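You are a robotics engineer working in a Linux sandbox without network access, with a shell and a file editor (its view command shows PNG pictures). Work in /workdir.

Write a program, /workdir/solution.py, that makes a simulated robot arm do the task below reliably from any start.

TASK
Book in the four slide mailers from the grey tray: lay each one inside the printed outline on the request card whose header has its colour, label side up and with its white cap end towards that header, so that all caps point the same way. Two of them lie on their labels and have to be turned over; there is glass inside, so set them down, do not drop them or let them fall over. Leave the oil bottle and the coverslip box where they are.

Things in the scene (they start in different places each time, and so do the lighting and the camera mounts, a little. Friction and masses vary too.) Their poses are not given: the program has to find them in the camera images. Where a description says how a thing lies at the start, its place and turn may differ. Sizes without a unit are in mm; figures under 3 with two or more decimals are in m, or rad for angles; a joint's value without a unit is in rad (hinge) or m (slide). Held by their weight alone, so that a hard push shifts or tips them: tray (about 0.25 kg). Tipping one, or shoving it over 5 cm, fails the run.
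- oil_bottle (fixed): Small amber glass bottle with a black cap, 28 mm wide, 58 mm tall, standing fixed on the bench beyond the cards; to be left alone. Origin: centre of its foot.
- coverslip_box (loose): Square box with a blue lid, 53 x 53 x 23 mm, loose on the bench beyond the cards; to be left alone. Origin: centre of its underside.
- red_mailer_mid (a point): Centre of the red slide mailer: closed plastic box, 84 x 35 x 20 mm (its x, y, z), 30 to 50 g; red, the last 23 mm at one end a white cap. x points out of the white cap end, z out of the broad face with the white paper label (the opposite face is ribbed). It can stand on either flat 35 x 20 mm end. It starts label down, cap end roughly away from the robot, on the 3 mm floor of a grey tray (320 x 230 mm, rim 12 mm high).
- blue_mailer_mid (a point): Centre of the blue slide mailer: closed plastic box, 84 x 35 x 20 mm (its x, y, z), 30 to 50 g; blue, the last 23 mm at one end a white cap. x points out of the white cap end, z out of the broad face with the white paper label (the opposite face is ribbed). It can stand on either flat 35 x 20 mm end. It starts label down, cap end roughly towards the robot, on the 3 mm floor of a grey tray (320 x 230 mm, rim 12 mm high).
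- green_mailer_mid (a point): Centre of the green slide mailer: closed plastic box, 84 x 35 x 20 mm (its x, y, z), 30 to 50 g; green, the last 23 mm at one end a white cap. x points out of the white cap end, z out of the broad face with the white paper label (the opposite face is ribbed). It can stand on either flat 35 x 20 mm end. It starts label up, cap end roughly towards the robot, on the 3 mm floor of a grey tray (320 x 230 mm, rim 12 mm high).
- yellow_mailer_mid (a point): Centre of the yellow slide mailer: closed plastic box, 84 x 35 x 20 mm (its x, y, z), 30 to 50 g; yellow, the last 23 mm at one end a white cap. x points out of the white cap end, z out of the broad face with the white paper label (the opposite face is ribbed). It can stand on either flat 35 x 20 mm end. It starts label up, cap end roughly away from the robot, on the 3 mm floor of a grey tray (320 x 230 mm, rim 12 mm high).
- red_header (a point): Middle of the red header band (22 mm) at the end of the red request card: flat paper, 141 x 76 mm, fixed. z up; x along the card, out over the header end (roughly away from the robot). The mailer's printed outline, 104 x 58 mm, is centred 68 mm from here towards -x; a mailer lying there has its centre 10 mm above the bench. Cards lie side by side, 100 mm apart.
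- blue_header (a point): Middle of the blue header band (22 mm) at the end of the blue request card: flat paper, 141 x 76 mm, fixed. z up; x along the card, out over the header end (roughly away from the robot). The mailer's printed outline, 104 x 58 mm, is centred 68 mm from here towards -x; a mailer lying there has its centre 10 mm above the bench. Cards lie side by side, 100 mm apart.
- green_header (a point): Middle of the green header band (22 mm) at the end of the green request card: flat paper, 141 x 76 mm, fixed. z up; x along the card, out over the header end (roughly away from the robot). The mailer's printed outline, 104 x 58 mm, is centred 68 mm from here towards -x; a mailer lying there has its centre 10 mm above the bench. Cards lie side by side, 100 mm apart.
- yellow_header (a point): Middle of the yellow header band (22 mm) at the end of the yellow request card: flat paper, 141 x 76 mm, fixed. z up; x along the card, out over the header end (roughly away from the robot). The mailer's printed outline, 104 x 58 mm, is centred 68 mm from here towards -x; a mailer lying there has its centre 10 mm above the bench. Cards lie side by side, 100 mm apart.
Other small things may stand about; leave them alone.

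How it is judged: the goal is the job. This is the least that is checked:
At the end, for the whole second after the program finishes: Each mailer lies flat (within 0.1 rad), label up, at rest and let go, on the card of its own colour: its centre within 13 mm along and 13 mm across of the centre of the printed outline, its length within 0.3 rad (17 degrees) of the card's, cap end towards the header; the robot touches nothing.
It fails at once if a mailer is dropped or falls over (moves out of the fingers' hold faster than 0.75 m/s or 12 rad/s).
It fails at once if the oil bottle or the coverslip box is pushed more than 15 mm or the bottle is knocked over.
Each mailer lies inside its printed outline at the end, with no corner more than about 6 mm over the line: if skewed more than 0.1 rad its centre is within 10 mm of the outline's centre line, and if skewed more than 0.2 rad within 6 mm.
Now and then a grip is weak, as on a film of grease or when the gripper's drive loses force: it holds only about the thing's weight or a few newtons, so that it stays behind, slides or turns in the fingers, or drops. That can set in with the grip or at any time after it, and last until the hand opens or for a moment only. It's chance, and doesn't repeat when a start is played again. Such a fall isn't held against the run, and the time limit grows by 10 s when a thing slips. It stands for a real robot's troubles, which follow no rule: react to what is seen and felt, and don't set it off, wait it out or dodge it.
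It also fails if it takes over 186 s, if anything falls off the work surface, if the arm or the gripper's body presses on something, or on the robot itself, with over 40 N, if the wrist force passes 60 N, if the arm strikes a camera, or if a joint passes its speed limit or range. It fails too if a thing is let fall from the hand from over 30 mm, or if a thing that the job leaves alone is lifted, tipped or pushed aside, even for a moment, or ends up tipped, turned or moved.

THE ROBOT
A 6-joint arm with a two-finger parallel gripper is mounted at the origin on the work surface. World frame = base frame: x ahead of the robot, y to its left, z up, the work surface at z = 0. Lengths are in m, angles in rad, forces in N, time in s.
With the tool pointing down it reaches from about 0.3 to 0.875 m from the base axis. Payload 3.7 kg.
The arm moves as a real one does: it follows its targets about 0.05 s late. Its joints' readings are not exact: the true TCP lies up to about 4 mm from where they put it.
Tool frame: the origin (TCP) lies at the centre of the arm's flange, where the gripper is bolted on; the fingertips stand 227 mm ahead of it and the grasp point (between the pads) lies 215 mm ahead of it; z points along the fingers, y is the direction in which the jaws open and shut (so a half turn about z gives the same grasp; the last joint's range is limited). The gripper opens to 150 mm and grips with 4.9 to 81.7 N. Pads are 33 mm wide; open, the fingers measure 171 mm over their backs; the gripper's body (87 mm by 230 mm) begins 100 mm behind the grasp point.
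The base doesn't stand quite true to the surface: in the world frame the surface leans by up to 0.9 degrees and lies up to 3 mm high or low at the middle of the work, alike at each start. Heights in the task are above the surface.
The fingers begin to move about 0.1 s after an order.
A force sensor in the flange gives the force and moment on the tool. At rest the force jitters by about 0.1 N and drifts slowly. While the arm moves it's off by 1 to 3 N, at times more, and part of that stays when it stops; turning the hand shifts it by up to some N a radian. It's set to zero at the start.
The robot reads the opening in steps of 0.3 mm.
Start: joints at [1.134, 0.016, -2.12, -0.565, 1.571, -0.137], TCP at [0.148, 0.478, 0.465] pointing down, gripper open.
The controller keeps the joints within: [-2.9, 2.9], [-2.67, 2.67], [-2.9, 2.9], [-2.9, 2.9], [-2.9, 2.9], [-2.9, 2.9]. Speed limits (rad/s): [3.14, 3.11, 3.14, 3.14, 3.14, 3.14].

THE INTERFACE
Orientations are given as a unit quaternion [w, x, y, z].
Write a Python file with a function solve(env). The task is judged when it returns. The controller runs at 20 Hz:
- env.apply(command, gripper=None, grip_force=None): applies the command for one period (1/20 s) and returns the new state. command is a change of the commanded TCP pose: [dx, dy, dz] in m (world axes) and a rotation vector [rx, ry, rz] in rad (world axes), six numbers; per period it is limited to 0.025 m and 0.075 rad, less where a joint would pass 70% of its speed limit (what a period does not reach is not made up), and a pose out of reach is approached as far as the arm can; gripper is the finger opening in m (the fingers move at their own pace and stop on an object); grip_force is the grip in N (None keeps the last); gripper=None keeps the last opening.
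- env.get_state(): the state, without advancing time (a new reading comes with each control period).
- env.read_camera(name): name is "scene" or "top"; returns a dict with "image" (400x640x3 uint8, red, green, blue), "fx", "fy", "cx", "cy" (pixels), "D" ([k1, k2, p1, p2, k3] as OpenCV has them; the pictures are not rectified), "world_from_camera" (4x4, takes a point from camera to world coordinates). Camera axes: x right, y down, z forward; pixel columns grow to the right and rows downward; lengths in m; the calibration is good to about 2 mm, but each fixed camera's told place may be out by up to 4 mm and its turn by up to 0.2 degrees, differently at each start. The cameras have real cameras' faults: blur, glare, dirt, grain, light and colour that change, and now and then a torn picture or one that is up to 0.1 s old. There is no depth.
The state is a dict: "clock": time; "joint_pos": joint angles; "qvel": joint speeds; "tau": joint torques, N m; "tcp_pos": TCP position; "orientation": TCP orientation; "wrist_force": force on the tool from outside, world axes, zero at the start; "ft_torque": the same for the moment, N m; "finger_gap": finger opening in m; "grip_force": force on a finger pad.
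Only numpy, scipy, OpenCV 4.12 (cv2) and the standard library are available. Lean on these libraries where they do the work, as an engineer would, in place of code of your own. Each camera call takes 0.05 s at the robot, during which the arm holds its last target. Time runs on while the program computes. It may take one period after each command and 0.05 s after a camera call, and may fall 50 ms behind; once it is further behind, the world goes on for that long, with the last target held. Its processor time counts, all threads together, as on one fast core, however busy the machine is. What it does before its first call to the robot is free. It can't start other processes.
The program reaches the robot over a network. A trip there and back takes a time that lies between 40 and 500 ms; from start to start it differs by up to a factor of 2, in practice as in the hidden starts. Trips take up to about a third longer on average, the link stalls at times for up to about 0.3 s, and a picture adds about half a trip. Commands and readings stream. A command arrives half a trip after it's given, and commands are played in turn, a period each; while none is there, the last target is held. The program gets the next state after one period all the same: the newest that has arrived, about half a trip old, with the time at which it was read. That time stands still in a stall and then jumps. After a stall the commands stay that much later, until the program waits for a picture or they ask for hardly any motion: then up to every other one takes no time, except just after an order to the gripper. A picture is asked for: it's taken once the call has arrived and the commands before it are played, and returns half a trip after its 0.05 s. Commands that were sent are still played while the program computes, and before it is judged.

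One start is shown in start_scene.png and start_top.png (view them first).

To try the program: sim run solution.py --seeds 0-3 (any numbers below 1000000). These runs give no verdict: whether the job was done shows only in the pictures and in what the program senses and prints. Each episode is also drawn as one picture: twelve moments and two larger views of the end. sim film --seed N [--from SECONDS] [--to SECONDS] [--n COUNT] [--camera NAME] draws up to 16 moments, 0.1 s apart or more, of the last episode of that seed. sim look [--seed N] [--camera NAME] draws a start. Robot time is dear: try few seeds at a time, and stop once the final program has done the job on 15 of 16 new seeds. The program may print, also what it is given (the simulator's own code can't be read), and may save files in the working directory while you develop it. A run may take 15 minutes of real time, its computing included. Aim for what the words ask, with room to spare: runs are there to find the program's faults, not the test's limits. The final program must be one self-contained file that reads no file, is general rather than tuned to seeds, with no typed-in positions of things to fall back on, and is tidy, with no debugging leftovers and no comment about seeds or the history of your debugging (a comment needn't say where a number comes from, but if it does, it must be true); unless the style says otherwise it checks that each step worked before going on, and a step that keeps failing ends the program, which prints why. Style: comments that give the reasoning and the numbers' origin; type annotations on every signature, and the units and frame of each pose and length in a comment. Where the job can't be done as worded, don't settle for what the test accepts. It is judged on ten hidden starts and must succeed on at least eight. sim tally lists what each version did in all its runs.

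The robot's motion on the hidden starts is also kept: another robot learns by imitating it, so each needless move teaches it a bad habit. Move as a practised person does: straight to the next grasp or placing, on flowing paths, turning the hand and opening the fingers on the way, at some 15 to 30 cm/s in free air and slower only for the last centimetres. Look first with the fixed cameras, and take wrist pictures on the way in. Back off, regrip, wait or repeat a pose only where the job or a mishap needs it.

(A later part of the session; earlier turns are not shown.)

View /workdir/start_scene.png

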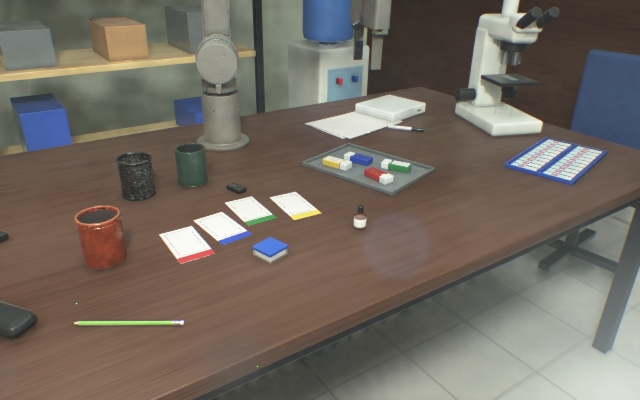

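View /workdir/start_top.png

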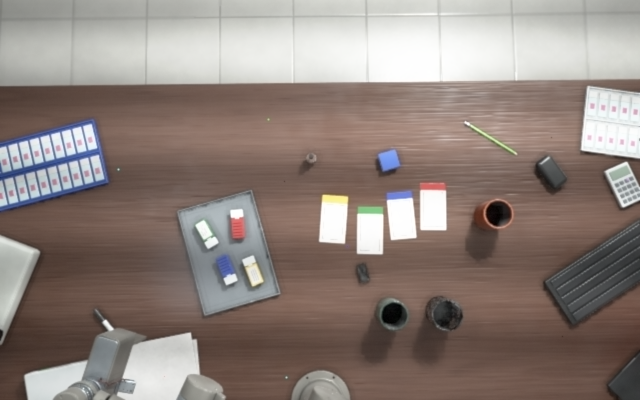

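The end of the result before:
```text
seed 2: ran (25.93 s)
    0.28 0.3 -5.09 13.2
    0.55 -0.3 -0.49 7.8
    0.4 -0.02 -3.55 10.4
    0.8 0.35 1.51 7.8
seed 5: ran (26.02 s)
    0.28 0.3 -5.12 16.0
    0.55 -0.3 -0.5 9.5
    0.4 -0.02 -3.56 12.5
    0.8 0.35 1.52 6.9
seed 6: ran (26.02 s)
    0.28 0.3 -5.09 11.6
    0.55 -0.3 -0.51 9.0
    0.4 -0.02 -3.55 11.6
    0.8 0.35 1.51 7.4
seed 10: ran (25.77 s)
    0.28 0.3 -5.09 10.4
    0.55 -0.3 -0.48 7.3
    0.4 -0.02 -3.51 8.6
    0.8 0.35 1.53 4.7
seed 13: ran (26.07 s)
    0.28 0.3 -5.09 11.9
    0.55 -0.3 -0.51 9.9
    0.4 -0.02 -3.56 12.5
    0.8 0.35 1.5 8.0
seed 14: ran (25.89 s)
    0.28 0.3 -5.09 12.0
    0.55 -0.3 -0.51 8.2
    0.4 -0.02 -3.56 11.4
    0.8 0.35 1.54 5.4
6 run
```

```bash
cd /workdir; python3 - <<'E'
import numpy as np,pickle,cv2
d=np.array([(.28,.3,-5.09),(.55,-.3,-.5),(.4,-.02,-3.55),(.8,.35,1.51),(.4,-.3,-2.4),(.62,-.4,.8),(.76,.3,1.1),(.3,.4,-4.5),(.6,.07,-.7)])
A=np.c_[np.ones(9),d[:,:2]];x=np.linalg.lstsq(A,d[:,2])[0];print(x,A@x-d[:,2])
from scipy.spatial.transform import Rotation as Ro
log,pics=pickle.load(open('data/kin.pkl','rb'))
import itertools
ims=[]
def box(lo,hi): return np.array(list(itertools.product(*zip(lo,hi))))
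for tag,s,top,sc in pics[1:]:
    R=Ro.from_quat(s['orientation'],scalar_first=True);g=s['tcp_pos']+R.apply([0,0,.215])
    c=sc[0];T=np.linalg.inv(c['world_from_camera'])
    def pr(p):
        P=(g+R.apply(p))@T[:3,:3].T+T[:3,3];return c['fx']*P[:,:2]/P[:,2:]+[c['cx'],c['cy']]
    u=np.round(pr(np.array([[0,0,-.08]]))[0])
    im=cv2.resize(cv2.getRectSubPix(((sc[0]['image']/2+sc[1]['image']/2)*1.4).clip(0,255).astype('uint8'),(161,161),tuple(u)),None,fx=4,fy=4,interpolation=cv2.INTER_CUBIC)[...,::-1].copy()
    h=s['finger_gap']/2
    for lo,hi in (((-.0165,h,-.1),(.0165,h+.0105,.012)),((-.0165,-h-.0105,-.1),(.0165,-h,.012)),((-.03,-.115,-.2),(.03,.115,-.1)),((-.057,-.02,-.125),(-.03,.02,-.085))):
        q=(pr(box(lo,hi))-u+80.5)*4
        for i,j in itertools.combinations(range(8),2):
            if bin(i^j).count('1')==1: cv2.line(im,tuple(q[i].astype(int)),tuple(q[j].astype(int)),(0,255,0),1)
    ims.append(im)
ims.append(ims[0]*0)
cv2.imwrite('data/m.png',np.vstack([np.hstack(ims[:3]),np.hstack(ims[3:6])]))
# mug height from start image
c=pics[0][3][0];t=pics[0][2][0]
cv2.imwrite('data/z0.png',np.hstack([cv2.resize(c['image'][130:300,50:220,::-1],None,fx=4,fy=4),cv2.resize(t['image'][170:340,370:540,::-1],None,fx=4,fy=4)]))
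E
```

View /workdir/data/m.png

```text
[-8.07780515 12.75035668 -1.70983401] [ 6.93445160e-02 -5.21587743e-02  6.06534201e-01  1.40382907e-02
 -6.47122767e-02 -2.88650406e-01 -4.84276207e-04 -4.36631751e-01
  1.52720477e-01]
```

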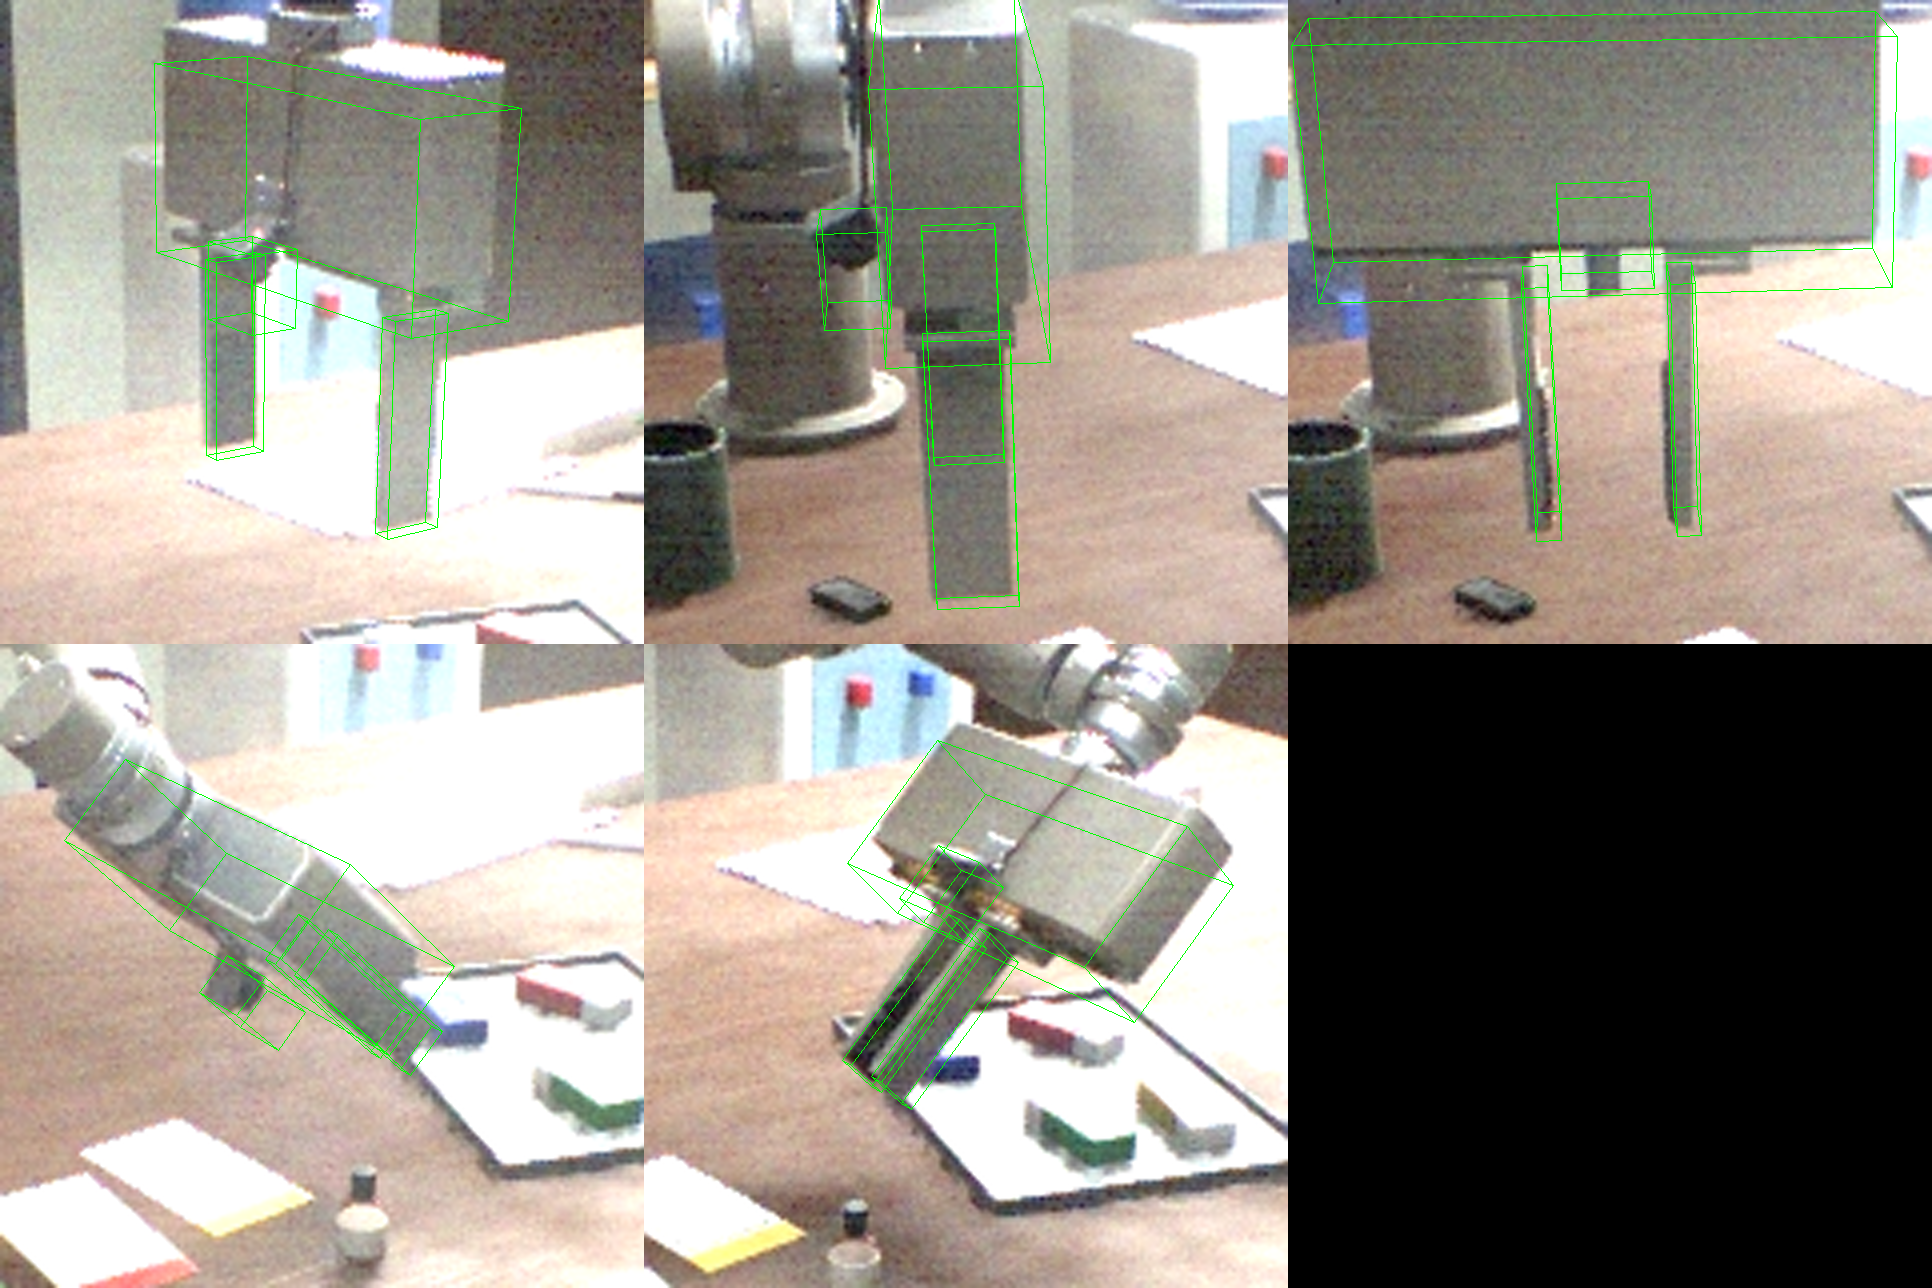

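```bash
cd /workdir; cat > part1.py <<'E'
"""Book in four slide mailers: lay each on the request card of its colour, label up, cap to the header.

How it works
  * Seeing: the two fixed cameras give about 3 mm per pixel, so every thing is found by
    template search and then located to a fraction of a pixel by fitting a rendered model.
  * Handling: a mailer that lies label up is carried straight to its card. One that lies on
    its label is taken by its ends with the hand leaning 45 degrees, rolled a quarter turn
    onto its long side, taken again from the other lean, and rolled a second quarter turn on
    the way to its card. On its long side it stays up to a tilt of atan(20/35) = 30 degrees;
    on its end it would fall at atan(20/84) = 13 degrees.
  * Every move is planned from where the mailer was last seen, so the same loop picks up
    after a slip.

Units and frames: metres, radians, newtons and seconds. A pose is a 4x4 matrix. Unless a
comment says otherwise, poses and points are in the bench frame: the robot's base frame,
tipped and shifted so that the bench top is z = 0. The hand frame has the tool's axes (z along
the fingers, y across the jaws) and its origin at the grasp point. A mailer's frame is at its
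centre, x out of the cap, z out of the label.
"""
from __future__ import annotations

import itertools
from dataclasses import dataclass, field, replace
from typing import Any, Callable, Iterator, Sequence

import cv2
import numpy as np
from scipy.optimize import least_squares, linprog
from scipy.spatial.transform import Rotation

Array = np.ndarray
UP = np.array([0.0, 0.0, 1.0])

# ---------------------------------------------------------------- the things (sizes in m, from the task)
MAILER_HALF = np.array([0.042, 0.0175, 0.010])
CAP_LENGTH = 0.023
CARD_HALF = np.array([0.0705, 0.038])
HEADER_LENGTH = 0.022
OUTLINE_HALF = np.array([0.052, 0.029])
OUTLINE_X = CARD_HALF[0] - HEADER_LENGTH / 2 - 0.068  # outline's centre along the card, from the card's centre
TRAY_HALF = np.array([0.160, 0.115])
TRAY_FLOOR = 0.003
TRAY_RIM = 0.012
# How each mailer lies at the start: (label up, cap away from the robot).
START_LIE = {"red": (False, True), "blue": (False, False), "green": (True, False), "yellow": (True, True)}

# Read off the pictures: the label's extent on the mailer (m, mailer frame), the rim's width
# (m), and typical colours (RGB) in a picture scaled so that the bench has a brightness of 0.4.
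LABEL_X = (-0.037, 0.014)
LABEL_HALF_WIDTH = 0.0135
RIM_WIDTH = 0.005
COLOURS = {"red": (0.80, 0.22, 0.22), "blue": (0.24, 0.32, 0.76),
           "green": (0.25, 0.58, 0.29), "yellow": (0.93, 0.80, 0.33)}
WHITE = (0.92, 0.92, 0.92)
TRAY_GREY = (0.58, 0.60, 0.62)
RIM_GREY = (0.42, 0.43, 0.45)
BENCH_BROWN = (0.50, 0.37, 0.33)

# The bench top in the base frame, z = a + b x + c y (m). It is the same at each start; this is
# the plane through nine fingertip touches, which it fits to 0.6 mm.
BENCH_PLANE = (-0.0081, 0.01275, -0.0017)
# The part of the bench that is searched, (x, y) from and to, in m: the arm's reach in front of it.
WORK_AREA = np.array([[0.24, -0.58], [0.90, 0.58]])
CELL = 0.003  # m per pixel of the search maps, about what the cameras resolve


class Failure(Exception):
    """A step that cannot be done, or that keeps failing."""


# ---------------------------------------------------------------- poses
def make_pose(rotation: Array, position: Sequence[float] | Array) -> Array:
    """The 4x4 pose with this rotation matrix and position (m)."""
    pose = np.eye(4)
    pose[:3, :3], pose[:3, 3] = rotation, position
    return pose


def turn(axis: Sequence[float] | Array, angle: float = 1.0) -> Array:
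    """The rotation matrix of the rotation vector axis * angle (rad)."""
    return cv2.Rodrigues(np.asarray(axis, float) * angle)[0]


def rotation_vector(rotation: Array) -> Array:
    """The rotation vector (rad) of a rotation matrix."""
    return Rotation.from_matrix(rotation).as_rotvec()


def transform(pose: Array, points: Array) -> Array:
    """Points (..., 3), in m, taken from the pose's own frame to the frame it is given in."""
    return points @ pose[:3, :3].T + pose[:3, 3]


def nudged(pose: Array, change: Array) -> Array:
    """The pose shifted by change[:3] (m) and turned about its origin by change[3:] (rad), in bench axes."""
    return make_pose(turn(change[3:]) @ pose[:3, :3], pose[:3, 3] + change[:3])


def box_corners(low: Sequence[float] | Array, high: Sequence[float] | Array) -> Array:
    """The eight corners (m) of an axis-parallel box."""
    return np.array(list(itertools.product(*zip(low, high))))


def half_height(rotation: Array) -> float:
    """How far (m) a mailer with this rotation reaches below its centre."""
    return float(np.abs(rotation[2]) @ MAILER_HALF)


WORLD_FROM_BENCH = make_pose(turn([BENCH_PLANE[2], -BENCH_PLANE[1], 0.0]), [0.0, 0.0, BENCH_PLANE[0]])
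BENCH_FROM_WORLD = np.linalg.inv(WORLD_FROM_BENCH)
MAILER_CORNERS = box_corners(-MAILER_HALF, MAILER_HALF)
LABEL_UP, LABEL_DOWN = np.eye(3), turn([1, 0, 0], np.pi)
# The six faces a mailer can rest on, as rotations with no yaw.
RESTING = [LABEL_UP, LABEL_DOWN] + [turn(axis, sign * np.pi / 2) for axis in np.eye(3)[:2] for sign in (1, -1)]


# ---------------------------------------------------------------- models of what the cameras see
@dataclass
class Shape:
    """A convex thing as flat patches of one colour each."""
    quads: Array    # (n, 4, 3) corners in the thing's frame (m), anticlockwise seen from outside
    colours: Array  # (n, 3) typical RGB
    under: Array    # (n,) the patch that this one is printed on, or -1


def box_face(low: Sequence[float], high: Sequence[float], axis: int, sign: int) -> Array:
    """Corners (m) of the box's face whose outward normal is sign * axis."""
    u, v = (axis + 1) % 3, (axis + 2) % 3
    quad = np.full((4, 3), high[axis] if sign > 0 else low[axis])
    quad[:, u] = low[u], high[u], high[u], low[u]
    quad[:, v] = low[v], low[v], high[v], high[v]
    return quad[::sign]


def make_shape(patches: list[tuple[Array, Sequence[float], int]]) -> Shape:
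    """A shape from (quad, colour, patch under it) triples."""
    return Shape(*(np.array(column) for column in zip(*patches)))


def mailer_shape(name: str) -> Shape:
    """The mailer of this colour, in the mailer frame."""
    x, y, z = MAILER_HALF
    sides = [(2, 1), (2, -1), (1, 1), (1, -1)]
    body = [(box_face((-x, -y, -z), (x - CAP_LENGTH, y, z), *face), COLOURS[name], -1) for face in sides + [(0, -1)]]
    cap = [(box_face((x - CAP_LENGTH, -y, -z), (x, y, z), *face), WHITE, -1) for face in sides + [(0, 1)]]
    label = box_face((LABEL_X[0], -LABEL_HALF_WIDTH, z), (LABEL_X[1], LABEL_HALF_WIDTH, z), 2, 1)
    return make_shape(body + cap + [(label, WHITE, 0)])


def card_shape(name: str) -> Shape:
    """The card of this colour: origin at its centre, x towards the header."""
    x, y = CARD_HALF
    return make_shape([(box_face((-x, -y, 0), (x - HEADER_LENGTH, y, 0), 2, 1), WHITE, -1),
                       (box_face((x - HEADER_LENGTH, -y, 0), (x, y, 0), 2, 1), COLOURS[name], -1)])


def tray_shape() -> Shape:
    """The tray as a box of the rim's height with the floor drawn on it: origin under its centre."""
    low, high = (*-TRAY_HALF, 0.0), (*TRAY_HALF, TRAY_RIM)
    faces = [(2, 1), (0, 1), (0, -1), (1, 1), (1, -1)]
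    floor = box_face((*(RIM_WIDTH - TRAY_HALF), 0.0), (*(TRAY_HALF - RIM_WIDTH), TRAY_RIM), 2, 1)
    return make_shape([(box_face(low, high, *face), RIM_GREY, -1) for face in faces] + [(floor, TRAY_GREY, 0)])


MAILER_SHAPES = {name: mailer_shape(name) for name in COLOURS}


@dataclass
class View:
    """One picture and the camera that took it."""
    image: Array                   # float32 RGB, lens distortion removed
    lens: Array                    # 3x3, camera frame to pixels
    camera: Array                  # the camera's pose
    free: Array                    # uint8, 0 where something else hides the thing looked for
    backdrop: Array | None = None  # the same view with no mailers in it

    def project(self, points: Array) -> Array:
        """Pixels (..., 2) of points (..., 3) given in m."""
        rays = (points - self.camera[:3, 3]) @ self.camera[:3, :3] @ self.lens.T
        return rays[..., :2] / rays[..., 2:]

    def region(self, points: Array, margin: int) -> Array:
        """Mask of the convex outline of the points (m), grown by margin pixels."""
        mask = np.zeros(self.free.shape, np.uint8)
        hull = cv2.convexHull(np.round(self.project(points.reshape(-1, 3))).astype(np.int32))
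        cv2.fillConvexPoly(mask, hull, 1)
        cv2.polylines(mask, [hull], True, 1, max(1, 2 * margin))
        return mask

    def without(self, solids: Sequence[Array], margin: int) -> View:
        """This view with the outlines of convex solids (corner points, m) masked out."""
        free = self.free.copy()
        for corners in solids:
            free[self.region(corners, margin) > 0] = 0
        return replace(self, free=free)

    def overhead(self, area: Array, height: float) -> View:
        """The picture redrawn as a map of the level plane at this height (m); columns are x, rows y."""
        origin = np.array([*area[0], height])
        basis = np.column_stack([[CELL, 0, 0], [0, CELL, 0], origin - self.camera[:3, 3]])
        warp = self.lens @ self.camera[:3, :3].T @ basis
        size = tuple(int(n) for n in (area[1] - area[0]) / CELL)
        image = cv2.warpPerspective(self.image, warp, size, flags=cv2.INTER_LINEAR | cv2.WARP_INVERSE_MAP,
                                    borderMode=cv2.BORDER_REPLICATE)
        return View(image, np.linalg.inv(warp) @ self.lens, self.camera, np.ones(image.shape[:2], np.uint8))


def make_view(frames: Sequence[dict[str, Any]]) -> View:
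    """One view from a camera's frames: levelled for exposure, then the median against grain and tears."""
    first = frames[0]
    lens = np.array([[first["fx"], 0, first["cx"]], [0, first["fy"], first["cy"]], [0, 0, 1.0]])
    view = View(first["image"], lens, BENCH_FROM_WORLD @ first["world_from_camera"],
                np.ones(first["image"].shape[:2], np.uint8))
    bench = view.region(box_corners((*WORK_AREA[0], 0), (*WORK_AREA[1], 0)), 0)[::4, ::4] > 0
    images = []
    for frame in frames:
        image = cv2.undistort(frame["image"], lens, frame["D"]) if np.any(frame["D"]) else frame["image"]
        level = max(float(np.median(image[::4, ::4][bench].mean(axis=1))), 1.0)
        images.append(image.astype(np.float32) * np.float32(0.4 / level))
    return replace(view, image=images[0] if len(images) == 1 else np.median(images, axis=0))


def facing(shape: Shape, pose: Array, view: View) -> tuple[Array, Array]:
    """Which patches face the camera, and each patch's typical colour in this pose."""
    quads = transform(pose, shape.quads)
    normals = np.cross(quads[:, 1] - quads[:, 0], quads[:, 2] - quads[:, 1])
    normals /= np.linalg.norm(normals, axis=1, keepdims=True)
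    seen = np.sum(normals * (view.camera[:3, 3] - quads[:, 0]), axis=1) > 0
    # The light comes from above: upright faces look about 0.7 times as bright as level ones.
    return seen, shape.colours * (0.7 + 0.3 * normals[:, 2:])


def coverage(shape: Shape, pose: Array, view: View, seen: Array, pixels: Array, blur: float) -> Array:
    """Share (patch, pixel) of each pixel that each seen patch covers; blur is in pixels."""
    corners = view.project(transform(pose, shape.quads[seen]))
    edges = np.roll(corners, -1, axis=1) - corners
    inward = edges[..., ::-1] * (1, -1) / (np.linalg.norm(edges, axis=2, keepdims=True) + 1e-9)
    inward *= np.sign(np.linalg.det(view.lens))
    side = np.tanh((inward @ pixels.T - np.sum(inward * corners, axis=2, keepdims=True)) / blur)
    # A blurred quad is the product of two blurred strips, which stays true for thin ones.
    cover = np.maximum(side[:, 0] + side[:, 2], 0) * np.maximum(side[:, 1] + side[:, 3], 0) / 4
    rows = np.cumsum(seen) - 1
    for patch in np.flatnonzero(seen & (shape.under >= 0)):
        cover[rows[shape.under[patch]]] -= cover[rows[patch]]
    return cover


# ---------------------------------------------------------------- finding things
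BLUR = 1.0  # pixels; the width of an edge in these cameras' pictures
# Brightness and two colour differences. Brightness counts less, as glare and shadows change it most.
FEATURES = np.array([[0.15, 0.15, 0.15], [0.7, -0.7, 0.0], [0.4, 0.4, -0.8]], np.float32)


def search(shape: Shape, rotations: Sequence[Array], height: float, views: Sequence[View], area: Array,
           ground: Sequence[float], slack: int) -> tuple[float, list[Array]]:
    """The best match of the shape in an area ((x, y) from and to, m): its score and each view's pose.

    The shape's origin is at `height` (m), on a ground of the given colour. The cameras may
    disagree by `slack` cells to either side.
    """
    reach = np.linalg.norm(shape.quads, axis=2).max() + 0.035
    middle = np.array([*area.mean(axis=0), height])
    maps = [view.overhead(area + [[-reach], [reach]], height) for view in views]
    features = [cv2.transform(chart.image, FEATURES) for chart in maps]
    columns, rows = ((area[1] - area[0]) / CELL).astype(int)
    spread = np.ones((2 * slack + 1,) * 2, np.uint8)
    best: tuple[float, list[Array]] = (-np.inf, [])
    for rotation in rotations:
        pose, scores = make_pose(rotation, middle), []
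        for chart, feature in zip(maps, features):
            centre = chart.project(middle)
            outline = chart.project(transform(pose, shape.quads.reshape(-1, 3))) - centre
            low, high = np.floor(outline.min(axis=0) - 3).astype(int), np.ceil(outline.max(axis=0) + 3).astype(int)
            grid = np.stack(np.meshgrid(np.arange(low[0], high[0]), np.arange(low[1], high[1])), axis=-1)
            seen, colours = facing(shape, pose, chart)
            cover = coverage(shape, pose, chart, seen, grid.reshape(-1, 2) + centre, BLUR)
            template = (cover.T @ (colours[seen] - ground) @ FEATURES.T).reshape(*grid.shape[:2], 3)
            x, y = np.maximum(low + round(reach / CELL), 0)
            window = feature[y:y + rows + grid.shape[0] - 1, x:x + columns + grid.shape[1] - 1]
            match = cv2.matchTemplate(window, template.astype(np.float32), cv2.TM_CCOEFF_NORMED)
            scores.append(cv2.resize(match, (columns, rows)))
        _, score, _, (x, y) = cv2.minMaxLoc(sum(cv2.dilate(s, spread) for s in scores) / len(scores))
        if score > best[0]:
            x0, y0 = max(x - slack, 0), max(y - slack, 0)
            peaks = [np.add(cv2.minMaxLoc(s[y0:y + slack + 1, x0:x + slack + 1])[3], (x0, y0)) for s in scores]
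            best = score, [make_pose(rotation, [*(area[0] + CELL * peak), height]) for peak in peaks]
    return best


class Patch:
    """The pixels of one view round a thing, to be explained by a rendering of it.

    Each patch's colour and the ground's colour and gradient are solved for by linear least
    squares, so the light and the camera's exposure do not have to be known.
    """

    def __init__(self, shape: Shape, pose: Array, view: View, margin: int) -> None:
        self.shape, self.view = shape, view
        outline = view.region(transform(pose, shape.quads), margin)
        found = cv2.findNonZero(outline & view.free)
        self.pixels = np.zeros((0, 2), int) if found is None else found[:, 0]
        self.share = len(self.pixels) / max(cv2.countNonZero(outline), 1)
        x, y = self.pixels.T
        self.observed = view.image[y, x].astype(float)
        self.seen, self.colours = facing(shape, pose, view)
        ramp = (self.pixels - view.project(pose[:3, 3])).T / 20
        backdrop = [] if view.backdrop is None else list(view.backdrop[y, x].T)
        self.ground = np.array([np.ones(len(x)), *ramp, *backdrop])
        self.weight = np.ones((len(x), 1))

    def misfit(self, pose: Array, blur: float = BLUR) -> Array:
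        """Colour residuals (pixel, 3) of the best painting of the thing at this pose."""
        cover = coverage(self.shape, pose, self.view, self.seen, self.pixels, blur)
        basis = np.vstack([cover, self.ground * (1 - cover.sum(axis=0))]).T
        weighted = basis * self.weight ** 2
        # A pull of a tenth of a pixel's weight towards the typical colours settles hidden patches.
        ridge = 0.1 * np.mean(self.weight ** 2)
        typical = np.vstack([self.colours[self.seen], np.zeros((len(self.ground), 3))])
        paint = np.linalg.solve(weighted.T @ basis + ridge * np.eye(len(typical)),
                                weighted.T @ self.observed + ridge * typical)
        return self.observed - basis @ paint

    def reweigh(self, pose: Array, blur: float) -> None:
        """Weigh the pixels by the noise, and less where glare, shadows or neighbours do not fit."""
        error = np.linalg.norm(self.misfit(pose, blur), axis=1, keepdims=True)
        scale = max(float(np.sqrt(np.mean(error ** 2))), 0.03)
        self.weight = 1 / scale / np.sqrt(1 + (error / (2 * scale)) ** 2)

    def likeness(self, pose: Array) -> float:
        """Correlation (-1 to 1) of the picture with the thing in its typical colours, ground aside."""
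        cover = coverage(self.shape, pose, self.view, self.seen, self.pixels, BLUR)
        inside = cover.sum(axis=0)
        ground = (self.ground * (1 - inside)).T
        ground = self.ground.T @ np.linalg.lstsq(ground, self.observed * (1 - inside[:, None]) ** 2, rcond=1e-3)[0]
        drawn = cover.T @ self.colours[self.seen] + ground * (1 - inside[:, None])
        a, b = ((values - values.mean(axis=0)) @ FEATURES.T for values in (drawn, self.observed))
        return float(np.sum(a * b) / (np.linalg.norm(a) * np.linalg.norm(b) + 1e-9))


@dataclass
class Fit:
    """A fitted pose and how far it can be trusted."""
    pose: Array
    information: Array  # inverse covariance of the fitted freedoms
    likeness: float     # see Patch.likeness; 0 if the thing was hidden


# A freedom is a column of (shift in m, turn in rad), bench axes. These are those of a thing that lies on the bench.
SLIDING = np.eye(6)[:, [0, 1, 5]]
# Blur makes neighbouring pixels share their errors, so a fit holds about this share of the information it seems to.
INDEPENDENT_SHARE = 0.1


def fit(shape: Shape, pose: Array, views: Sequence[View], freedoms: Array = SLIDING,
        blurs: Sequence[float] = (1.6 * BLUR, BLUR)) -> Fit:
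    """Refine a pose that is right to a few pixels, first with softer edges for a wider catch."""
    unit = 1 / np.linalg.norm(freedoms * np.array([1e3] * 3 + [40] * 3)[:, None], axis=0)  # about 1 mm of motion
    for blur in blurs:
        patches = [Patch(shape, pose, view, margin=round(1 + 2 * blur)) for view in views]
        patches = [patch for patch in patches if patch.share > 0.35]
        if not patches:
            return Fit(pose, np.zeros((len(unit),) * 2), 0.0)
        for patch in patches:
            patch.reweigh(pose, blur)

        def residuals(step: Array) -> Array:
            moved = nudged(pose, freedoms @ (step * unit))
            # The step itself is a weak prior that keeps an unobserved freedom where it is.
            return np.concatenate([(p.misfit(moved, blur) * p.weight).ravel() for p in patches] + [step / 3])

        result = least_squares(residuals, np.zeros(len(unit)), x_scale=3.0, ftol=2e-3, xtol=1e-2, max_nfev=7)
        pose = nudged(pose, freedoms @ (result.x * unit))
    information = INDEPENDENT_SHARE * result.jac.T @ result.jac / np.outer(unit, unit)
    return Fit(pose, information, float(np.average([p.likeness(pose) for p in patches],
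                                                   weights=[p.share for p in patches])))


def pose_difference(pose: Array, other: Array) -> Array:
    """The change (m, rad; bench axes) that takes `other` to `pose`."""
    return np.r_[pose[:3, 3] - other[:3, 3], rotation_vector(pose[:3, :3] @ other[:3, :3].T)]


def reconcile(views: Sequence[View], fits: dict[str, list[Fit]]) -> tuple[list[Array], dict[str, Array]]:
    """Correct the cameras' told poses so that they agree: the camera poses and each thing's pose."""
    # Standard deviations (m, rad) of a told camera pose: about half the task's limits of 4 mm and 0.2 degrees,
    # the place with the 2 mm of the calibration added.
    prior = np.array([0.0025] * 3 + [0.0015] * 3)
    starts = {name: max(pair, key=lambda f: f.likeness).pose for name, pair in fits.items()}

    def unpack(x: Array) -> tuple[list[Array], dict[str, Array]]:
        cameras = [nudged(view.camera, x[6 * i:6 * i + 6] * prior) for i, view in enumerate(views)]
        steps = x[6 * len(views):].reshape(-1, 3) * (0.001, 0.001, 0.02)
        return cameras, {name: nudged(pose, SLIDING @ step) for (name, pose), step in zip(starts.items(), steps)}

    # No fit is trusted beyond 0.5 mm and 0.01 rad, as shadows and glare bias it by about that much.
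    floor = np.diag([0.0005, 0.0005, 0.01]) ** 2
    sightings = [(name, i, f.pose, np.linalg.cholesky(np.linalg.inv(np.linalg.inv(f.information) + floor)).T)
                 for name, pair in fits.items() for i, f in enumerate(pair) if f.likeness > MIN_LIKENESS]

    def residuals(x: Array) -> Array:
        cameras, poses = unpack(x)
        errors = [x[:6 * len(views)]]
        for name, i, seen, root in sightings:
            # The ray through the thing as fitted, cast again from the corrected camera.
            change = cameras[i][:3, :3] @ views[i].camera[:3, :3].T
            ray = change @ (seen[:3, 3] - views[i].camera[:3, 3])
            point = cameras[i][:3, 3] + ray * (seen[2, 3] - cameras[i][2, 3]) / ray[2]
            apart = change @ seen[:3, :3] @ poses[name][:3, :3].T
            errors.append(root @ np.r_[(point - poses[name][:3, 3])[:2], np.arctan2(apart[1, 0], apart[0, 0])])
        return np.concatenate(errors)

    start = np.zeros(6 * len(views) + 3 * len(fits))
    rough = least_squares(residuals, start, ftol=1e-3).x
    return unpack(least_squares(residuals, rough, loss="cauchy", f_scale=2.5, ftol=1e-3).x)


MIN_LIKENESS = 0.6


def yawed(rotation: Array, limit: float, step: float, about: float = 0.0) -> list[Array]:
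    """The rotation turned about the vertical by every step (rad) within `limit` of `about`."""
    count = int(limit / step + 1e-6)
    return [turn(UP, about + step * i) @ rotation for i in range(-count, count + 1)]


def around(point: Array, reach: float | Array) -> Array:
    """The area ((x, y) from and to, m) within reach of a point."""
    return np.array([point[:2] - reach, point[:2] + reach])


def survey(views: list[View]) -> dict[str, list[Fit]]:
    """Fit the cards, the tray and the mailers as they start, in each view on its own."""
    fits: dict[str, list[Fit]] = {}
    slack = 3  # cells: the cameras' told poses can put a thing up to about 18 mm apart

    def locate(name: str, shape: Shape, poses: list[Array], visible: Sequence[View]) -> Array:
        fits[name] = [fit(shape, pose, [view]) for pose, view in zip(poses, visible)]
        best = max(fits[name], key=lambda f: f.likeness)
        if best.likeness < MIN_LIKENESS:
            raise Failure(f"cannot find the {name} in the pictures")
        return best.pose

    for name in COLOURS:
        shape = card_shape(name)
        _, poses = search(shape, yawed(np.eye(3), 0.15, 0.15), 0.0, views, WORK_AREA, BENCH_BROWN, slack)
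        locate(f"{name} card", shape, poses, views)
    _, poses = search(tray_shape(), yawed(np.eye(3), 0.9, 0.15), 0.0, views, WORK_AREA, BENCH_BROWN, slack)
    _, poses = search(tray_shape(), yawed(poses[0][:3, :3], 0.1, 0.05), 0.0, views, around(poses[0][:3, 3], 0.03),
                      BENCH_BROWN, slack)
    tray = locate("tray", tray_shape(), poses, views)
    for name, (label_up, cap_away) in START_LIE.items():
        rotations = yawed(LABEL_UP if label_up else LABEL_DOWN, 1.2, 0.2, 0.0 if cap_away else np.pi)
        _, poses = search(MAILER_SHAPES[name], rotations, TRAY_FLOOR + MAILER_HALF[2], views,
                          around(tray[:3, 3], TRAY_HALF[0] - MAILER_HALF[1]), TRAY_GREY, slack)
        locate(f"{name} mailer", MAILER_SHAPES[name], poses, views)
    return fits
E
cat > tp.py <<'E'
import pickle,glob,sys,time
from part1 import *
import part1
cv2.setNumThreads(1)
np.set_printoptions(precision=1,suppress=True,linewidth=200)
ims=[];R={}
for f in sorted(glob.glob('data/p_0*')):
    d=pickle.load(open(f,'rb'));t=time.process_time()
    views=[make_view(d[n]) for n in ('top','scene')]
    try: fits=survey(views)
    except Failure as e: print(f,e);continue
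    t1=time.process_time()
    cams,poses=reconcile(views,fits)
    t2=time.process_time()
    v2=[replace(v,camera=c) for v,c in zip(views,cams)]
    R[f]=(v2,poses)
    print(f[-7:-4],'%.2f %.2f'%(t1-t,t2-t1),' '.join('%.2f/%.2f'%(p[0].likeness,p[1].likeness) for p in fits.values()))
    o=[]
    for n,p in poses.items():
        sh=tray_shape() if n=='tray' else card_shape(n.split()[0]) if 'card' in n else MAILER_SHAPES[n.split()[0]]
        a,b=[fit(sh,p,[v]).pose for v in v2]
        o.append(pose_difference(a,b)[[0,1,5]]*[1e3,1e3,57])
    print('    ',*o, 'shift',np.array([pose_difference(poses['tray'],x.pose)[:2]*1e3 for x in fits['tray']]).ravel())
pickle.dump(R,open('data/fits.pkl','wb'))
E
OMP_NUM_THREADS=1 OPENBLAS_NUM_THREADS=1 python3 tp.py
```

```text
data/p_000.pkl cannot find the red card in the pictures
data/p_001.pkl cannot find the tray in the pictures
data/p_002.pkl cannot find the tray in the pictures
data/p_003.pkl cannot find the tray in the pictures
data/p_004.pkl cannot find the tray in the pictures
005 1.33 0.11 0.49/0.71 0.49/0.71 0.49/0.71 0.49/0.71 0.61/0.45 0.91/0.69 0.88/0.75 0.68/0.76 0.58/0.75
     [0. 0. 0.] [0. 0. 0.] [0. 0. 0.] [0. 0. 0.] [-2.5 -1.3  0. ] [-1.2 -1.   1.1] [ 1.1 -0.3 -1.9] [-0.6  0.6 -0.6] [ 1.5 -2.   2.6] shift [ -0.7  -0.6 -13.9  10.5]
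data/p_006.pkl cannot find the tray in the pictures
data/p_007.pkl cannot find the tray in the pictures
data/p_008.pkl cannot find the tray in the pictures
009 1.26 0.14 0.66/0.73 0.66/0.73 0.66/0.73 0.66/0.73 0.68/0.52 0.86/0.69 0.89/0.69 0.55/0.75 0.50/0.71
     [0. 0. 0.] [0. 0. 0.] [0. 0. 0.] [0. 0. 0.] [-9.   7.5  0.2] [-2.5 -2.1  1.3] [ 2.1 -0.4  0.3] [ 1.4 -0.8  1.3] [-0.3 -0.2  2.5] shift [-3.  -0.7 -4.6  5.1]
data/p_010.pkl cannot find the red card in the pictures
data/p_011.pkl cannot find the tray in the pictures
data/p_012.pkl cannot find the red card in the pictures
data/p_013.pkl cannot find the tray in the pictures
data/p_014.pkl cannot find the tray in the pictures
data/p_015.pkl cannot find the tray in the pictures
data/p_016.pkl cannot find the red card in the pictures
017 1.07 0.12 0.41/0.69 0.41/0.69 0.41/0.69 0.41/0.69 0.49/0.61 0.93/0.49 0.95/0.60 0.86/0.79 0.79/0.55
     [0. 0. 0.] [0. 0. 0.] [0. 0. 0.] [0. 0. 0.] [-5.5  3.6  0.1] [ 1.7 -3.4  3.7] [ 0.6 -2.2  2.7] [-0.   0.6 -1.4] [-1.1 -0.6  2. ] shift [  6.2  -5.3 -13.7  12.2]
018 1.09 0.14 0.80/0.77 0.80/0.77 0.80/0.77 0.80/0.77 0.66/0.55 0.92/0.74 0.93/0.85 0.59/0.81 0.76/0.73
     [0. 0. 0.] [0. 0. 0.] [0. 0. 0.] [0. 0. 0.] [-5.1  5.6  0.2] [-1.1  1.3 -0.8] [0.5 0.4 2.2] [ 1.6 -1.8 -0.8] [-1.1 -0.2  2.1] shift [  1.3   0.  -13.5  11.2]
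data/p_019.pkl cannot find the red card in the pictures
data/p_020.pkl cannot find the tray in the pictures
data/p_021.pkl cannot find the tray in the pictures
data/p_022.pkl cannot find the red card in the pictures
data/p_023.pkl cannot find the tray in the pictures
/workdir/part1.py:227: RuntimeWarning: invalid value encountered in divide
  normals /= np.linalg.norm(normals, axis=1, keepdims=True)
```

```bash
cd /workdir; sed -i 's/else low\[axis\])$/else low[axis], float)/; s/^MIN_LIKENESS = 0.6/MIN_LIKENESS = 0.3/' part1.py
cat >> tp.py <<'E'
def draw(v,poses):
    im=cv2.resize((v.image*255).clip(0,255).astype('uint8')[...,::-1],None,fx=2,fy=2,interpolation=cv2.INTER_CUBIC)
    for n,p in poses.items():
        sh=tray_shape() if n=='tray' else card_shape(n.split()[0]) if 'card' in n else MAILER_SHAPES[n.split()[0]]
        seen,_=facing(sh,p,v);col=(0,0,0) if n=='tray' else tuple(int(255*(c>.5)) for c in COLOURS[n.split()[0]][::-1])
        for q in sh.quads[seen]: cv2.polylines(im,[((v.project(transform(p,q))*2+.5)*16).astype(np.int32)],True,col,1,cv2.LINE_AA,4)
    return im
ims=[np.hstack([draw(v[0],p)[270:600,300:950],draw(v[1],p)[240:570,300:950]]) for v,p in R.values()]
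while len(ims)%2: ims.append(ims[0]*0)
for k in range(0,len(ims),8):
    cv2.imwrite('data/o%d.png'%(k//8),np.vstack([np.hstack(ims[i:i+2]) for i in range(k,min(k+8,len(ims)),2)]))
E
export OMP_NUM_THREADS=1 OPENBLAS_NUM_THREADS=1; python3 tp.py
```

```text
000 1.40 0.23 0.95/0.78 0.97/0.96 0.96/0.95 0.93/0.86 0.56/0.58 0.93/0.65 0.91/0.71 0.80/0.82 0.72/0.64
     [ 1.2 -0.1  0.3] [-0.5  0.6  0.1] [-0.   0.5  0. ] [ 1.4 -0.7 -0.1] [-6.2  4.9 -0.1] [ 0.3 -1.6  4.3] [ 0.5 -1.7  1.3] [ 1.2 -0.2  0.2] [-1.   0.9  1.5] shift [-1.4 -1.7  4.3 -3.1]
001 1.30 0.23 0.89/0.76 0.95/0.97 0.94/0.95 0.96/0.94 0.36/0.31 0.94/0.55 0.95/0.62 0.85/0.74 0.86/0.64
     [0.8 2.9 1.2] [-0.1  0.4  0. ] [-0.2  0.   0. ] [ 0.9 -0.3 -0. ] [-9.8  6.3 -0.1] [-1.8 -0.5  1.9] [ 1.6 -0.7  1.9] [ 0.7 -0.7  0.9] [-1.2 -0.6  1.7] shift [ 12.2 -11.9  -8.3   8. ]
002 1.41 0.20 0.96/0.97 0.97/0.98 0.97/0.97 0.97/0.97 0.47/0.47 0.91/0.83 0.92/0.83 0.85/0.79 0.77/0.72
     [ 0.5 -0.1  0.1] [ 0.2 -0.   0.3] [-0.8 -0.1  0.2] [ 0.1 -0.2  0.1] [-10.    4.1   0.1] [-1.4 -0.3  2.8] [ 1.  -0.5 -0.4] [2.7 0.1 0.3] [0.9 0.1 1.5] shift [-2.   1.1 -9.7  4.7]
003 1.39 0.25 0.96/0.97 0.97/0.97 0.96/0.97 0.96/0.97 0.55/0.54 0.93/0.85 0.94/0.84 0.84/0.82 0.79/0.76
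     [-0.1 -0.1  0. ] [ 0.7 -0.5 -0.3] [ 0.5 -0.4 -0. ] [-0.5 -0.1  0. ] [-12.3   5.   -0.3] [-2.  -0.3  1.2] [-0.8  0.9 -1.9] [ 0.6 -0.2 -1.8] [-1.   0.2 -0.7] shift [ -0.3   0.6 -18.2   8.9]
004 1.37 0.17 0.94/0.91 0.94/0.87 0.95/0.88 0.92/0.87 0.47/0.36 0.96/0.88 0.96/0.87 0.90/0.76 0.85/0.75
     [ 1.  -0.4 -0.1] [-0.3  0.4  0.3] [-0.3 -0.1  0.1] [ 1.8 -0.3 -0.1] [-6.3  4.   0.3] [-2.5  0.2  0.8] [ 0.1 -0.1  0.4] [ 2.5 -0.4 -0.7] [-0.1 -0.4  1.2] shift [ 4.8 -5.   4.4  0.3]
005 1.32 0.22 0.93/0.95 0.96/0.95 0.96/0.96 0.91/0.95 0.61/0.45 0.91/0.69 0.88/0.75 0.68/0.76 0.58/0.75
     [ 0.5 -0.2 -0.2] [ 0.2 -0.2 -0. ] [-0.3  0.2 -0.1] [-0.4 -0.  -0.1] [-2.2 -1.5 -0.1] [-2.  -1.   1.2] [ 0.9 -0.5 -2. ] [-0.6  0.7 -0.8] [ 0.5 -1.5  2.5] shift [  1.3  -3.  -12.    8.1]
006 1.37 0.21 0.95/0.86 0.98/0.96 0.96/0.93 0.94/0.74 0.48/0.36 0.95/0.80 0.94/0.78 0.86/0.72 0.84/0.72
     [0.4 0.1 0.2] [ 0.9 -0.5 -0.4] [ 0.  -0.3 -0. ] [0.  0.1 0.2] [-12.6   3.8  -0.2] [-0.9 -0.1  0.1] [-0.6  1.3  1.5] [ 1.8 -0.4 -1.5] [-1.  -0.3  0.9] shift [12.1 -0.9 -3.1  4.4]
007 1.32 0.20 0.95/0.95 0.97/0.97 0.97/0.97 0.95/0.95 0.54/0.55 0.94/0.89 0.95/0.75 0.85/0.79 0.79/0.80
     [0.8 0.  0.3] [0.3 0.  0.1] [0.2 0.1 0.1] [ 0.7 -0.1  0.3] [-13.    9.2   0.1] [-1.3  0.1  0.3] [-1.2  0.6 -1.1] [ 0.8 -0.3 -0.8] [-0.  -0.5  0.1] shift [ 0.1  1.7 -8.4  4. ]
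008 1.41 0.18 0.91/0.88 0.95/0.94 0.93/0.91 0.93/0.82 0.53/0.57 0.94/0.86 0.92/0.87 0.82/0.76 0.75/0.79
     [-1.   0.1 -0.2] [ 0.1 -0.  -0.2] [ 1.   0.1 -0.2] [ 0.6 -0.1 -0. ] [-0.7  0.8 -0.3] [-0.9 -0.1  0.6] [-1.   0.8  0.8] [ 0.8 -0.6 -0.1] [-3.4  0.9  0.8] shift [  2.5   1.4 -13.2   8.8]
009 1.36 0.17 0.90/0.88 0.92/0.96 0.92/0.96 0.84/0.94 0.68/0.52 0.86/0.69 0.89/0.69 0.55/0.75 0.50/0.71
     [1.  0.6 0.6] [-0.3  0.1  0.1] [-1.2 -0.2  0.1] [-0.2 -0.2  0.1] [-9.1  7.5  0.2] [-2.1 -2.5  1.3] [ 2.6 -0.8  0.3] [ 2.  -1.2  1.9] [ 0.  -0.4  2.4] shift [-2.1 -1.8 -3.7  4.1]
010 1.30 0.22 0.96/0.95 0.98/0.92 0.96/0.96 0.95/0.92 0.51/0.53 0.94/0.62 0.96/0.72 0.86/0.76 0.79/0.67
     [-0.1  0.3  0.1] [ 0.9 -0.5  0.1] [-0.5  0.3  0. ] [ 0.7 -0.1  0.4] [-2.2  6.  -0.1] [-1.1 -0.3  0.3] [ 0.3 -0.1  1.5] [ 1.1 -0.9  0.5] [-1.6  0.3  1.8] shift [ 3.8 -7.9 -4.1 -0.9]
011 1.40 0.15 0.26/0.97 0.30/0.96 0.28/0.96 0.36/0.93 0.41/0.45 0.94/0.87 0.91/0.91 0.85/0.83 0.64/0.84
     [-0.  -0.1  0.6] [-0.6 -0.7 -0.3] [-0.5  0.9  1.8] [2.4 3.5 3.7] [-1.2  2.6 -1. ] [-0.8 -1.1  0.4] [-0.6  1.8  3.7] [ 2.  -1.2  0.4] [-0.4 -0.8 -0.5] shift [ 1.3 -2.1 -6.3  7.3]
012 1.44 0.24 0.90/0.96 0.95/0.97 0.95/0.97 0.92/0.94 0.48/0.49 0.96/0.91 0.95/0.90 0.85/0.90 0.85/0.87
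     [-0.7  0.2  0.1] [-0.5 -0.1 -0.1] [ 0.  -0.  -0.1] [ 0.6 -0.1  0. ] [-3.5 13.5 -0.3] [ 0.1 -0.   1.5] [0.1 0.4 0.1] [-0.7 -0.4 -1.1] [-0.4 -0.5  0.6] shift [  3.1  -1.9 -12.8  23.1]
013 1.37 0.21 0.96/0.95 0.98/0.97 0.97/0.97 0.97/0.95 0.49/0.55 0.92/0.81 0.91/0.78 0.82/0.77 0.75/0.71
     [ 1.1 -0.   0.3] [ 0.2 -0.1 -0. ] [ 0.  -0.  -0.1] [-0.1 -0.1 -0. ] [-8.8  7.1  0.1] [-2.7  0.3  1.5] [ 0.6 -0.5  0.2] [ 3.2 -0.5  0. ] [-1.4  1.   1. ] shift [ 2.7 -2.2 -4.9 13. ]
014 1.35 0.20 0.94/0.96 0.96/0.97 0.96/0.96 0.94/0.95 0.50/0.50 0.96/0.92 0.96/0.93 0.87/0.90 0.84/0.92
     [-0.2  0.3  0.2] [-0.8  0.1 -0.1] [0.3 0.  0.1] [0.4 0.1 0.1] [-12.2   9.4   0.1] [ 0.5 -1.4 -0.1] [-1.   0.5  0.3] [ 0.6 -0.4  0.5] [ 1.  -0.2 -1.1] shift [  1.6  -1.9 -12.    9.1]
015 1.12 0.17 0.86/0.94 0.94/0.96 0.92/0.95 0.91/0.95 0.55/0.48 0.95/0.95 0.94/0.92 0.85/0.89 0.79/0.87
     [-0.6  0.3 -0. ] [ 0.3 -0.1 -0.1] [-0.2  0.1 -0.1] [ 0.8 -0.1  0.4] [-6.9 10.9 -0.5] [-0.6  0.3  2.1] [-1.2 -0.1  0. ] [ 0.6 -1.2  0. ] [0.9 0.3 1. ] shift [  2.9  -2.2 -10.3  12.9]
016 1.29 0.23 0.91/0.96 0.92/0.97 0.93/0.97 0.85/0.97 0.56/0.45 0.95/0.82 0.95/0.91 0.81/0.87 0.82/0.84
     [ 0.5 -0.2 -0.1] [-1.  -0.  -0.3] [ 0.4 -0.1 -0. ] [-0.2  0.1  0.1] [-7.3 10.7 -1. ] [ 0.3  0.7 -0.6] [-0.3  1.5  1.7] [-0.8 -0.8 -0.8] [ 0.2 -0.8  0.9] shift [  5.1   2.6 -16.2  13.1]
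017 1.37 0.20 0.97/0.91 0.98/0.97 0.97/0.96 0.96/0.92 0.49/0.61 0.93/0.49 0.95/0.60 0.86/0.79 0.79/0.55
     [ 1.3 -0.4 -0.1] [-0.6  0.4 -0.2] [ 0.   0.1 -0. ] [ 1.1 -0.   0.2] [-5.8  4.7 -0. ] [ 1.1 -2.   3.6] [ 0.3 -1.1  2.6] [-0.8  1.5 -1.5] [-2.5  0.9  1.9] shift [  7.7  -7.5 -12.1  10. ]
018 1.26 0.19 0.83/0.93 0.83/0.85 0.77/0.94 0.82/0.96 0.66/0.55 0.92/0.74 0.93/0.85 0.59/0.81 0.76/0.73
     [1.3 0.8 0.2] [-0.1 -0.1 -0.2] [-1.6 -0.4  0.4] [1.2 0.3 0.3] [-5.3  5.1  0.2] [-1.6  1.  -0.9] [0.3 0.1 2. ] [ 1.2 -2.2 -1.1] [-1.3 -0.8  2.1] shift [  2.6  -1.9 -12.2   9.3]
019 1.33 0.21 0.78/0.80 0.95/0.96 0.93/0.95 0.92/0.91 0.41/0.51 0.94/0.93 0.95/0.88 0.90/0.84 0.84/0.79
     [ 3.   0.2 -0.1] [ 0.6 -0.   0. ] [0.5 0.2 0.3] [0.2 0.1 0.2] [-7.3  2.5 -0.7] [-1.8  0.5  1.1] [ 0.7 -1.6 -0.4] [ 0.9 -0.1 -0.5] [-0.3 -0.1  1.3] shift [ 2.7 -3.3  4.3  0.4]
020 1.25 0.23 0.93/0.96 0.93/0.95 0.94/0.97 0.85/0.96 0.46/0.42 0.94/0.91 0.95/0.91 0.77/0.90 0.74/0.86
     [-0.2 -0.1  0.3] [-0.5  0.2 -0. ] [ 0.7 -0.   0.1] [ 0.2  0.  -0.2] [-6.   1.6 -0.1] [ 0.1  0.1 -0.7] [-0.6 -0.1  0.2] [-0.9 -0.6 -0.3] [-0.8 -0.1 -0. ] shift [  1.5   1.5 -20.   13. ]
021 1.33 0.18 0.95/0.93 0.96/0.97 0.96/0.96 0.94/0.96 0.59/0.39 0.95/0.81 0.95/0.87 0.74/0.80 0.73/0.75
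     [ 1.5 -0.4  0.1] [ 0.4 -0.2 -0. ] [-0.1  0.2  0. ] [-0.5  0.2  0. ] [-11.5   6.5   0.1] [-0.7  0.3  0.7] [-0.5  0.9 -0.5] [-2.3 -1.2 -1.7] [-2.  -1.2 -0.2] shift [-2.2 -3.4 -8.2  6.8]
022 1.34 0.19 0.93/0.96 0.97/0.97 0.97/0.96 0.96/0.97 0.42/0.46 0.95/0.88 0.94/0.87 0.84/0.84 0.80/0.80
     [ 1.4 -1.1  0.2] [ 0.4 -0.   0.2] [ 0.1 -0.2  0.2] [-0.8 -0.1 -0. ] [-10.2   4.7   1.1] [-1.2  0.6 -0.3] [-0.4  0.8 -0.5] [ 2.2 -0.4 -0.5] [-0.6  0.2  0.5] shift [10.1 -4.2 -1.3  0.1]
023 1.38 0.18 0.96/0.97 0.93/0.97 0.94/0.96 0.93/0.96 0.55/0.49 0.96/0.93 0.96/0.93 0.86/0.91 0.83/0.87
     [-0.3  0.2  0.2] [-0.3 -0.4 -0.2] [ 0.6 -0.6 -0.1] [ 0.1 -0.1  0.1] [-9.   8.2 -0.4] [-0.2  0.3 -1.5] [-0.6  1.7 -0.5] [ 0.9 -0.7 -0.8] [ 1.1 -0.3  0.3] shift [  0.1  -0.1 -10.5  10.1]
```

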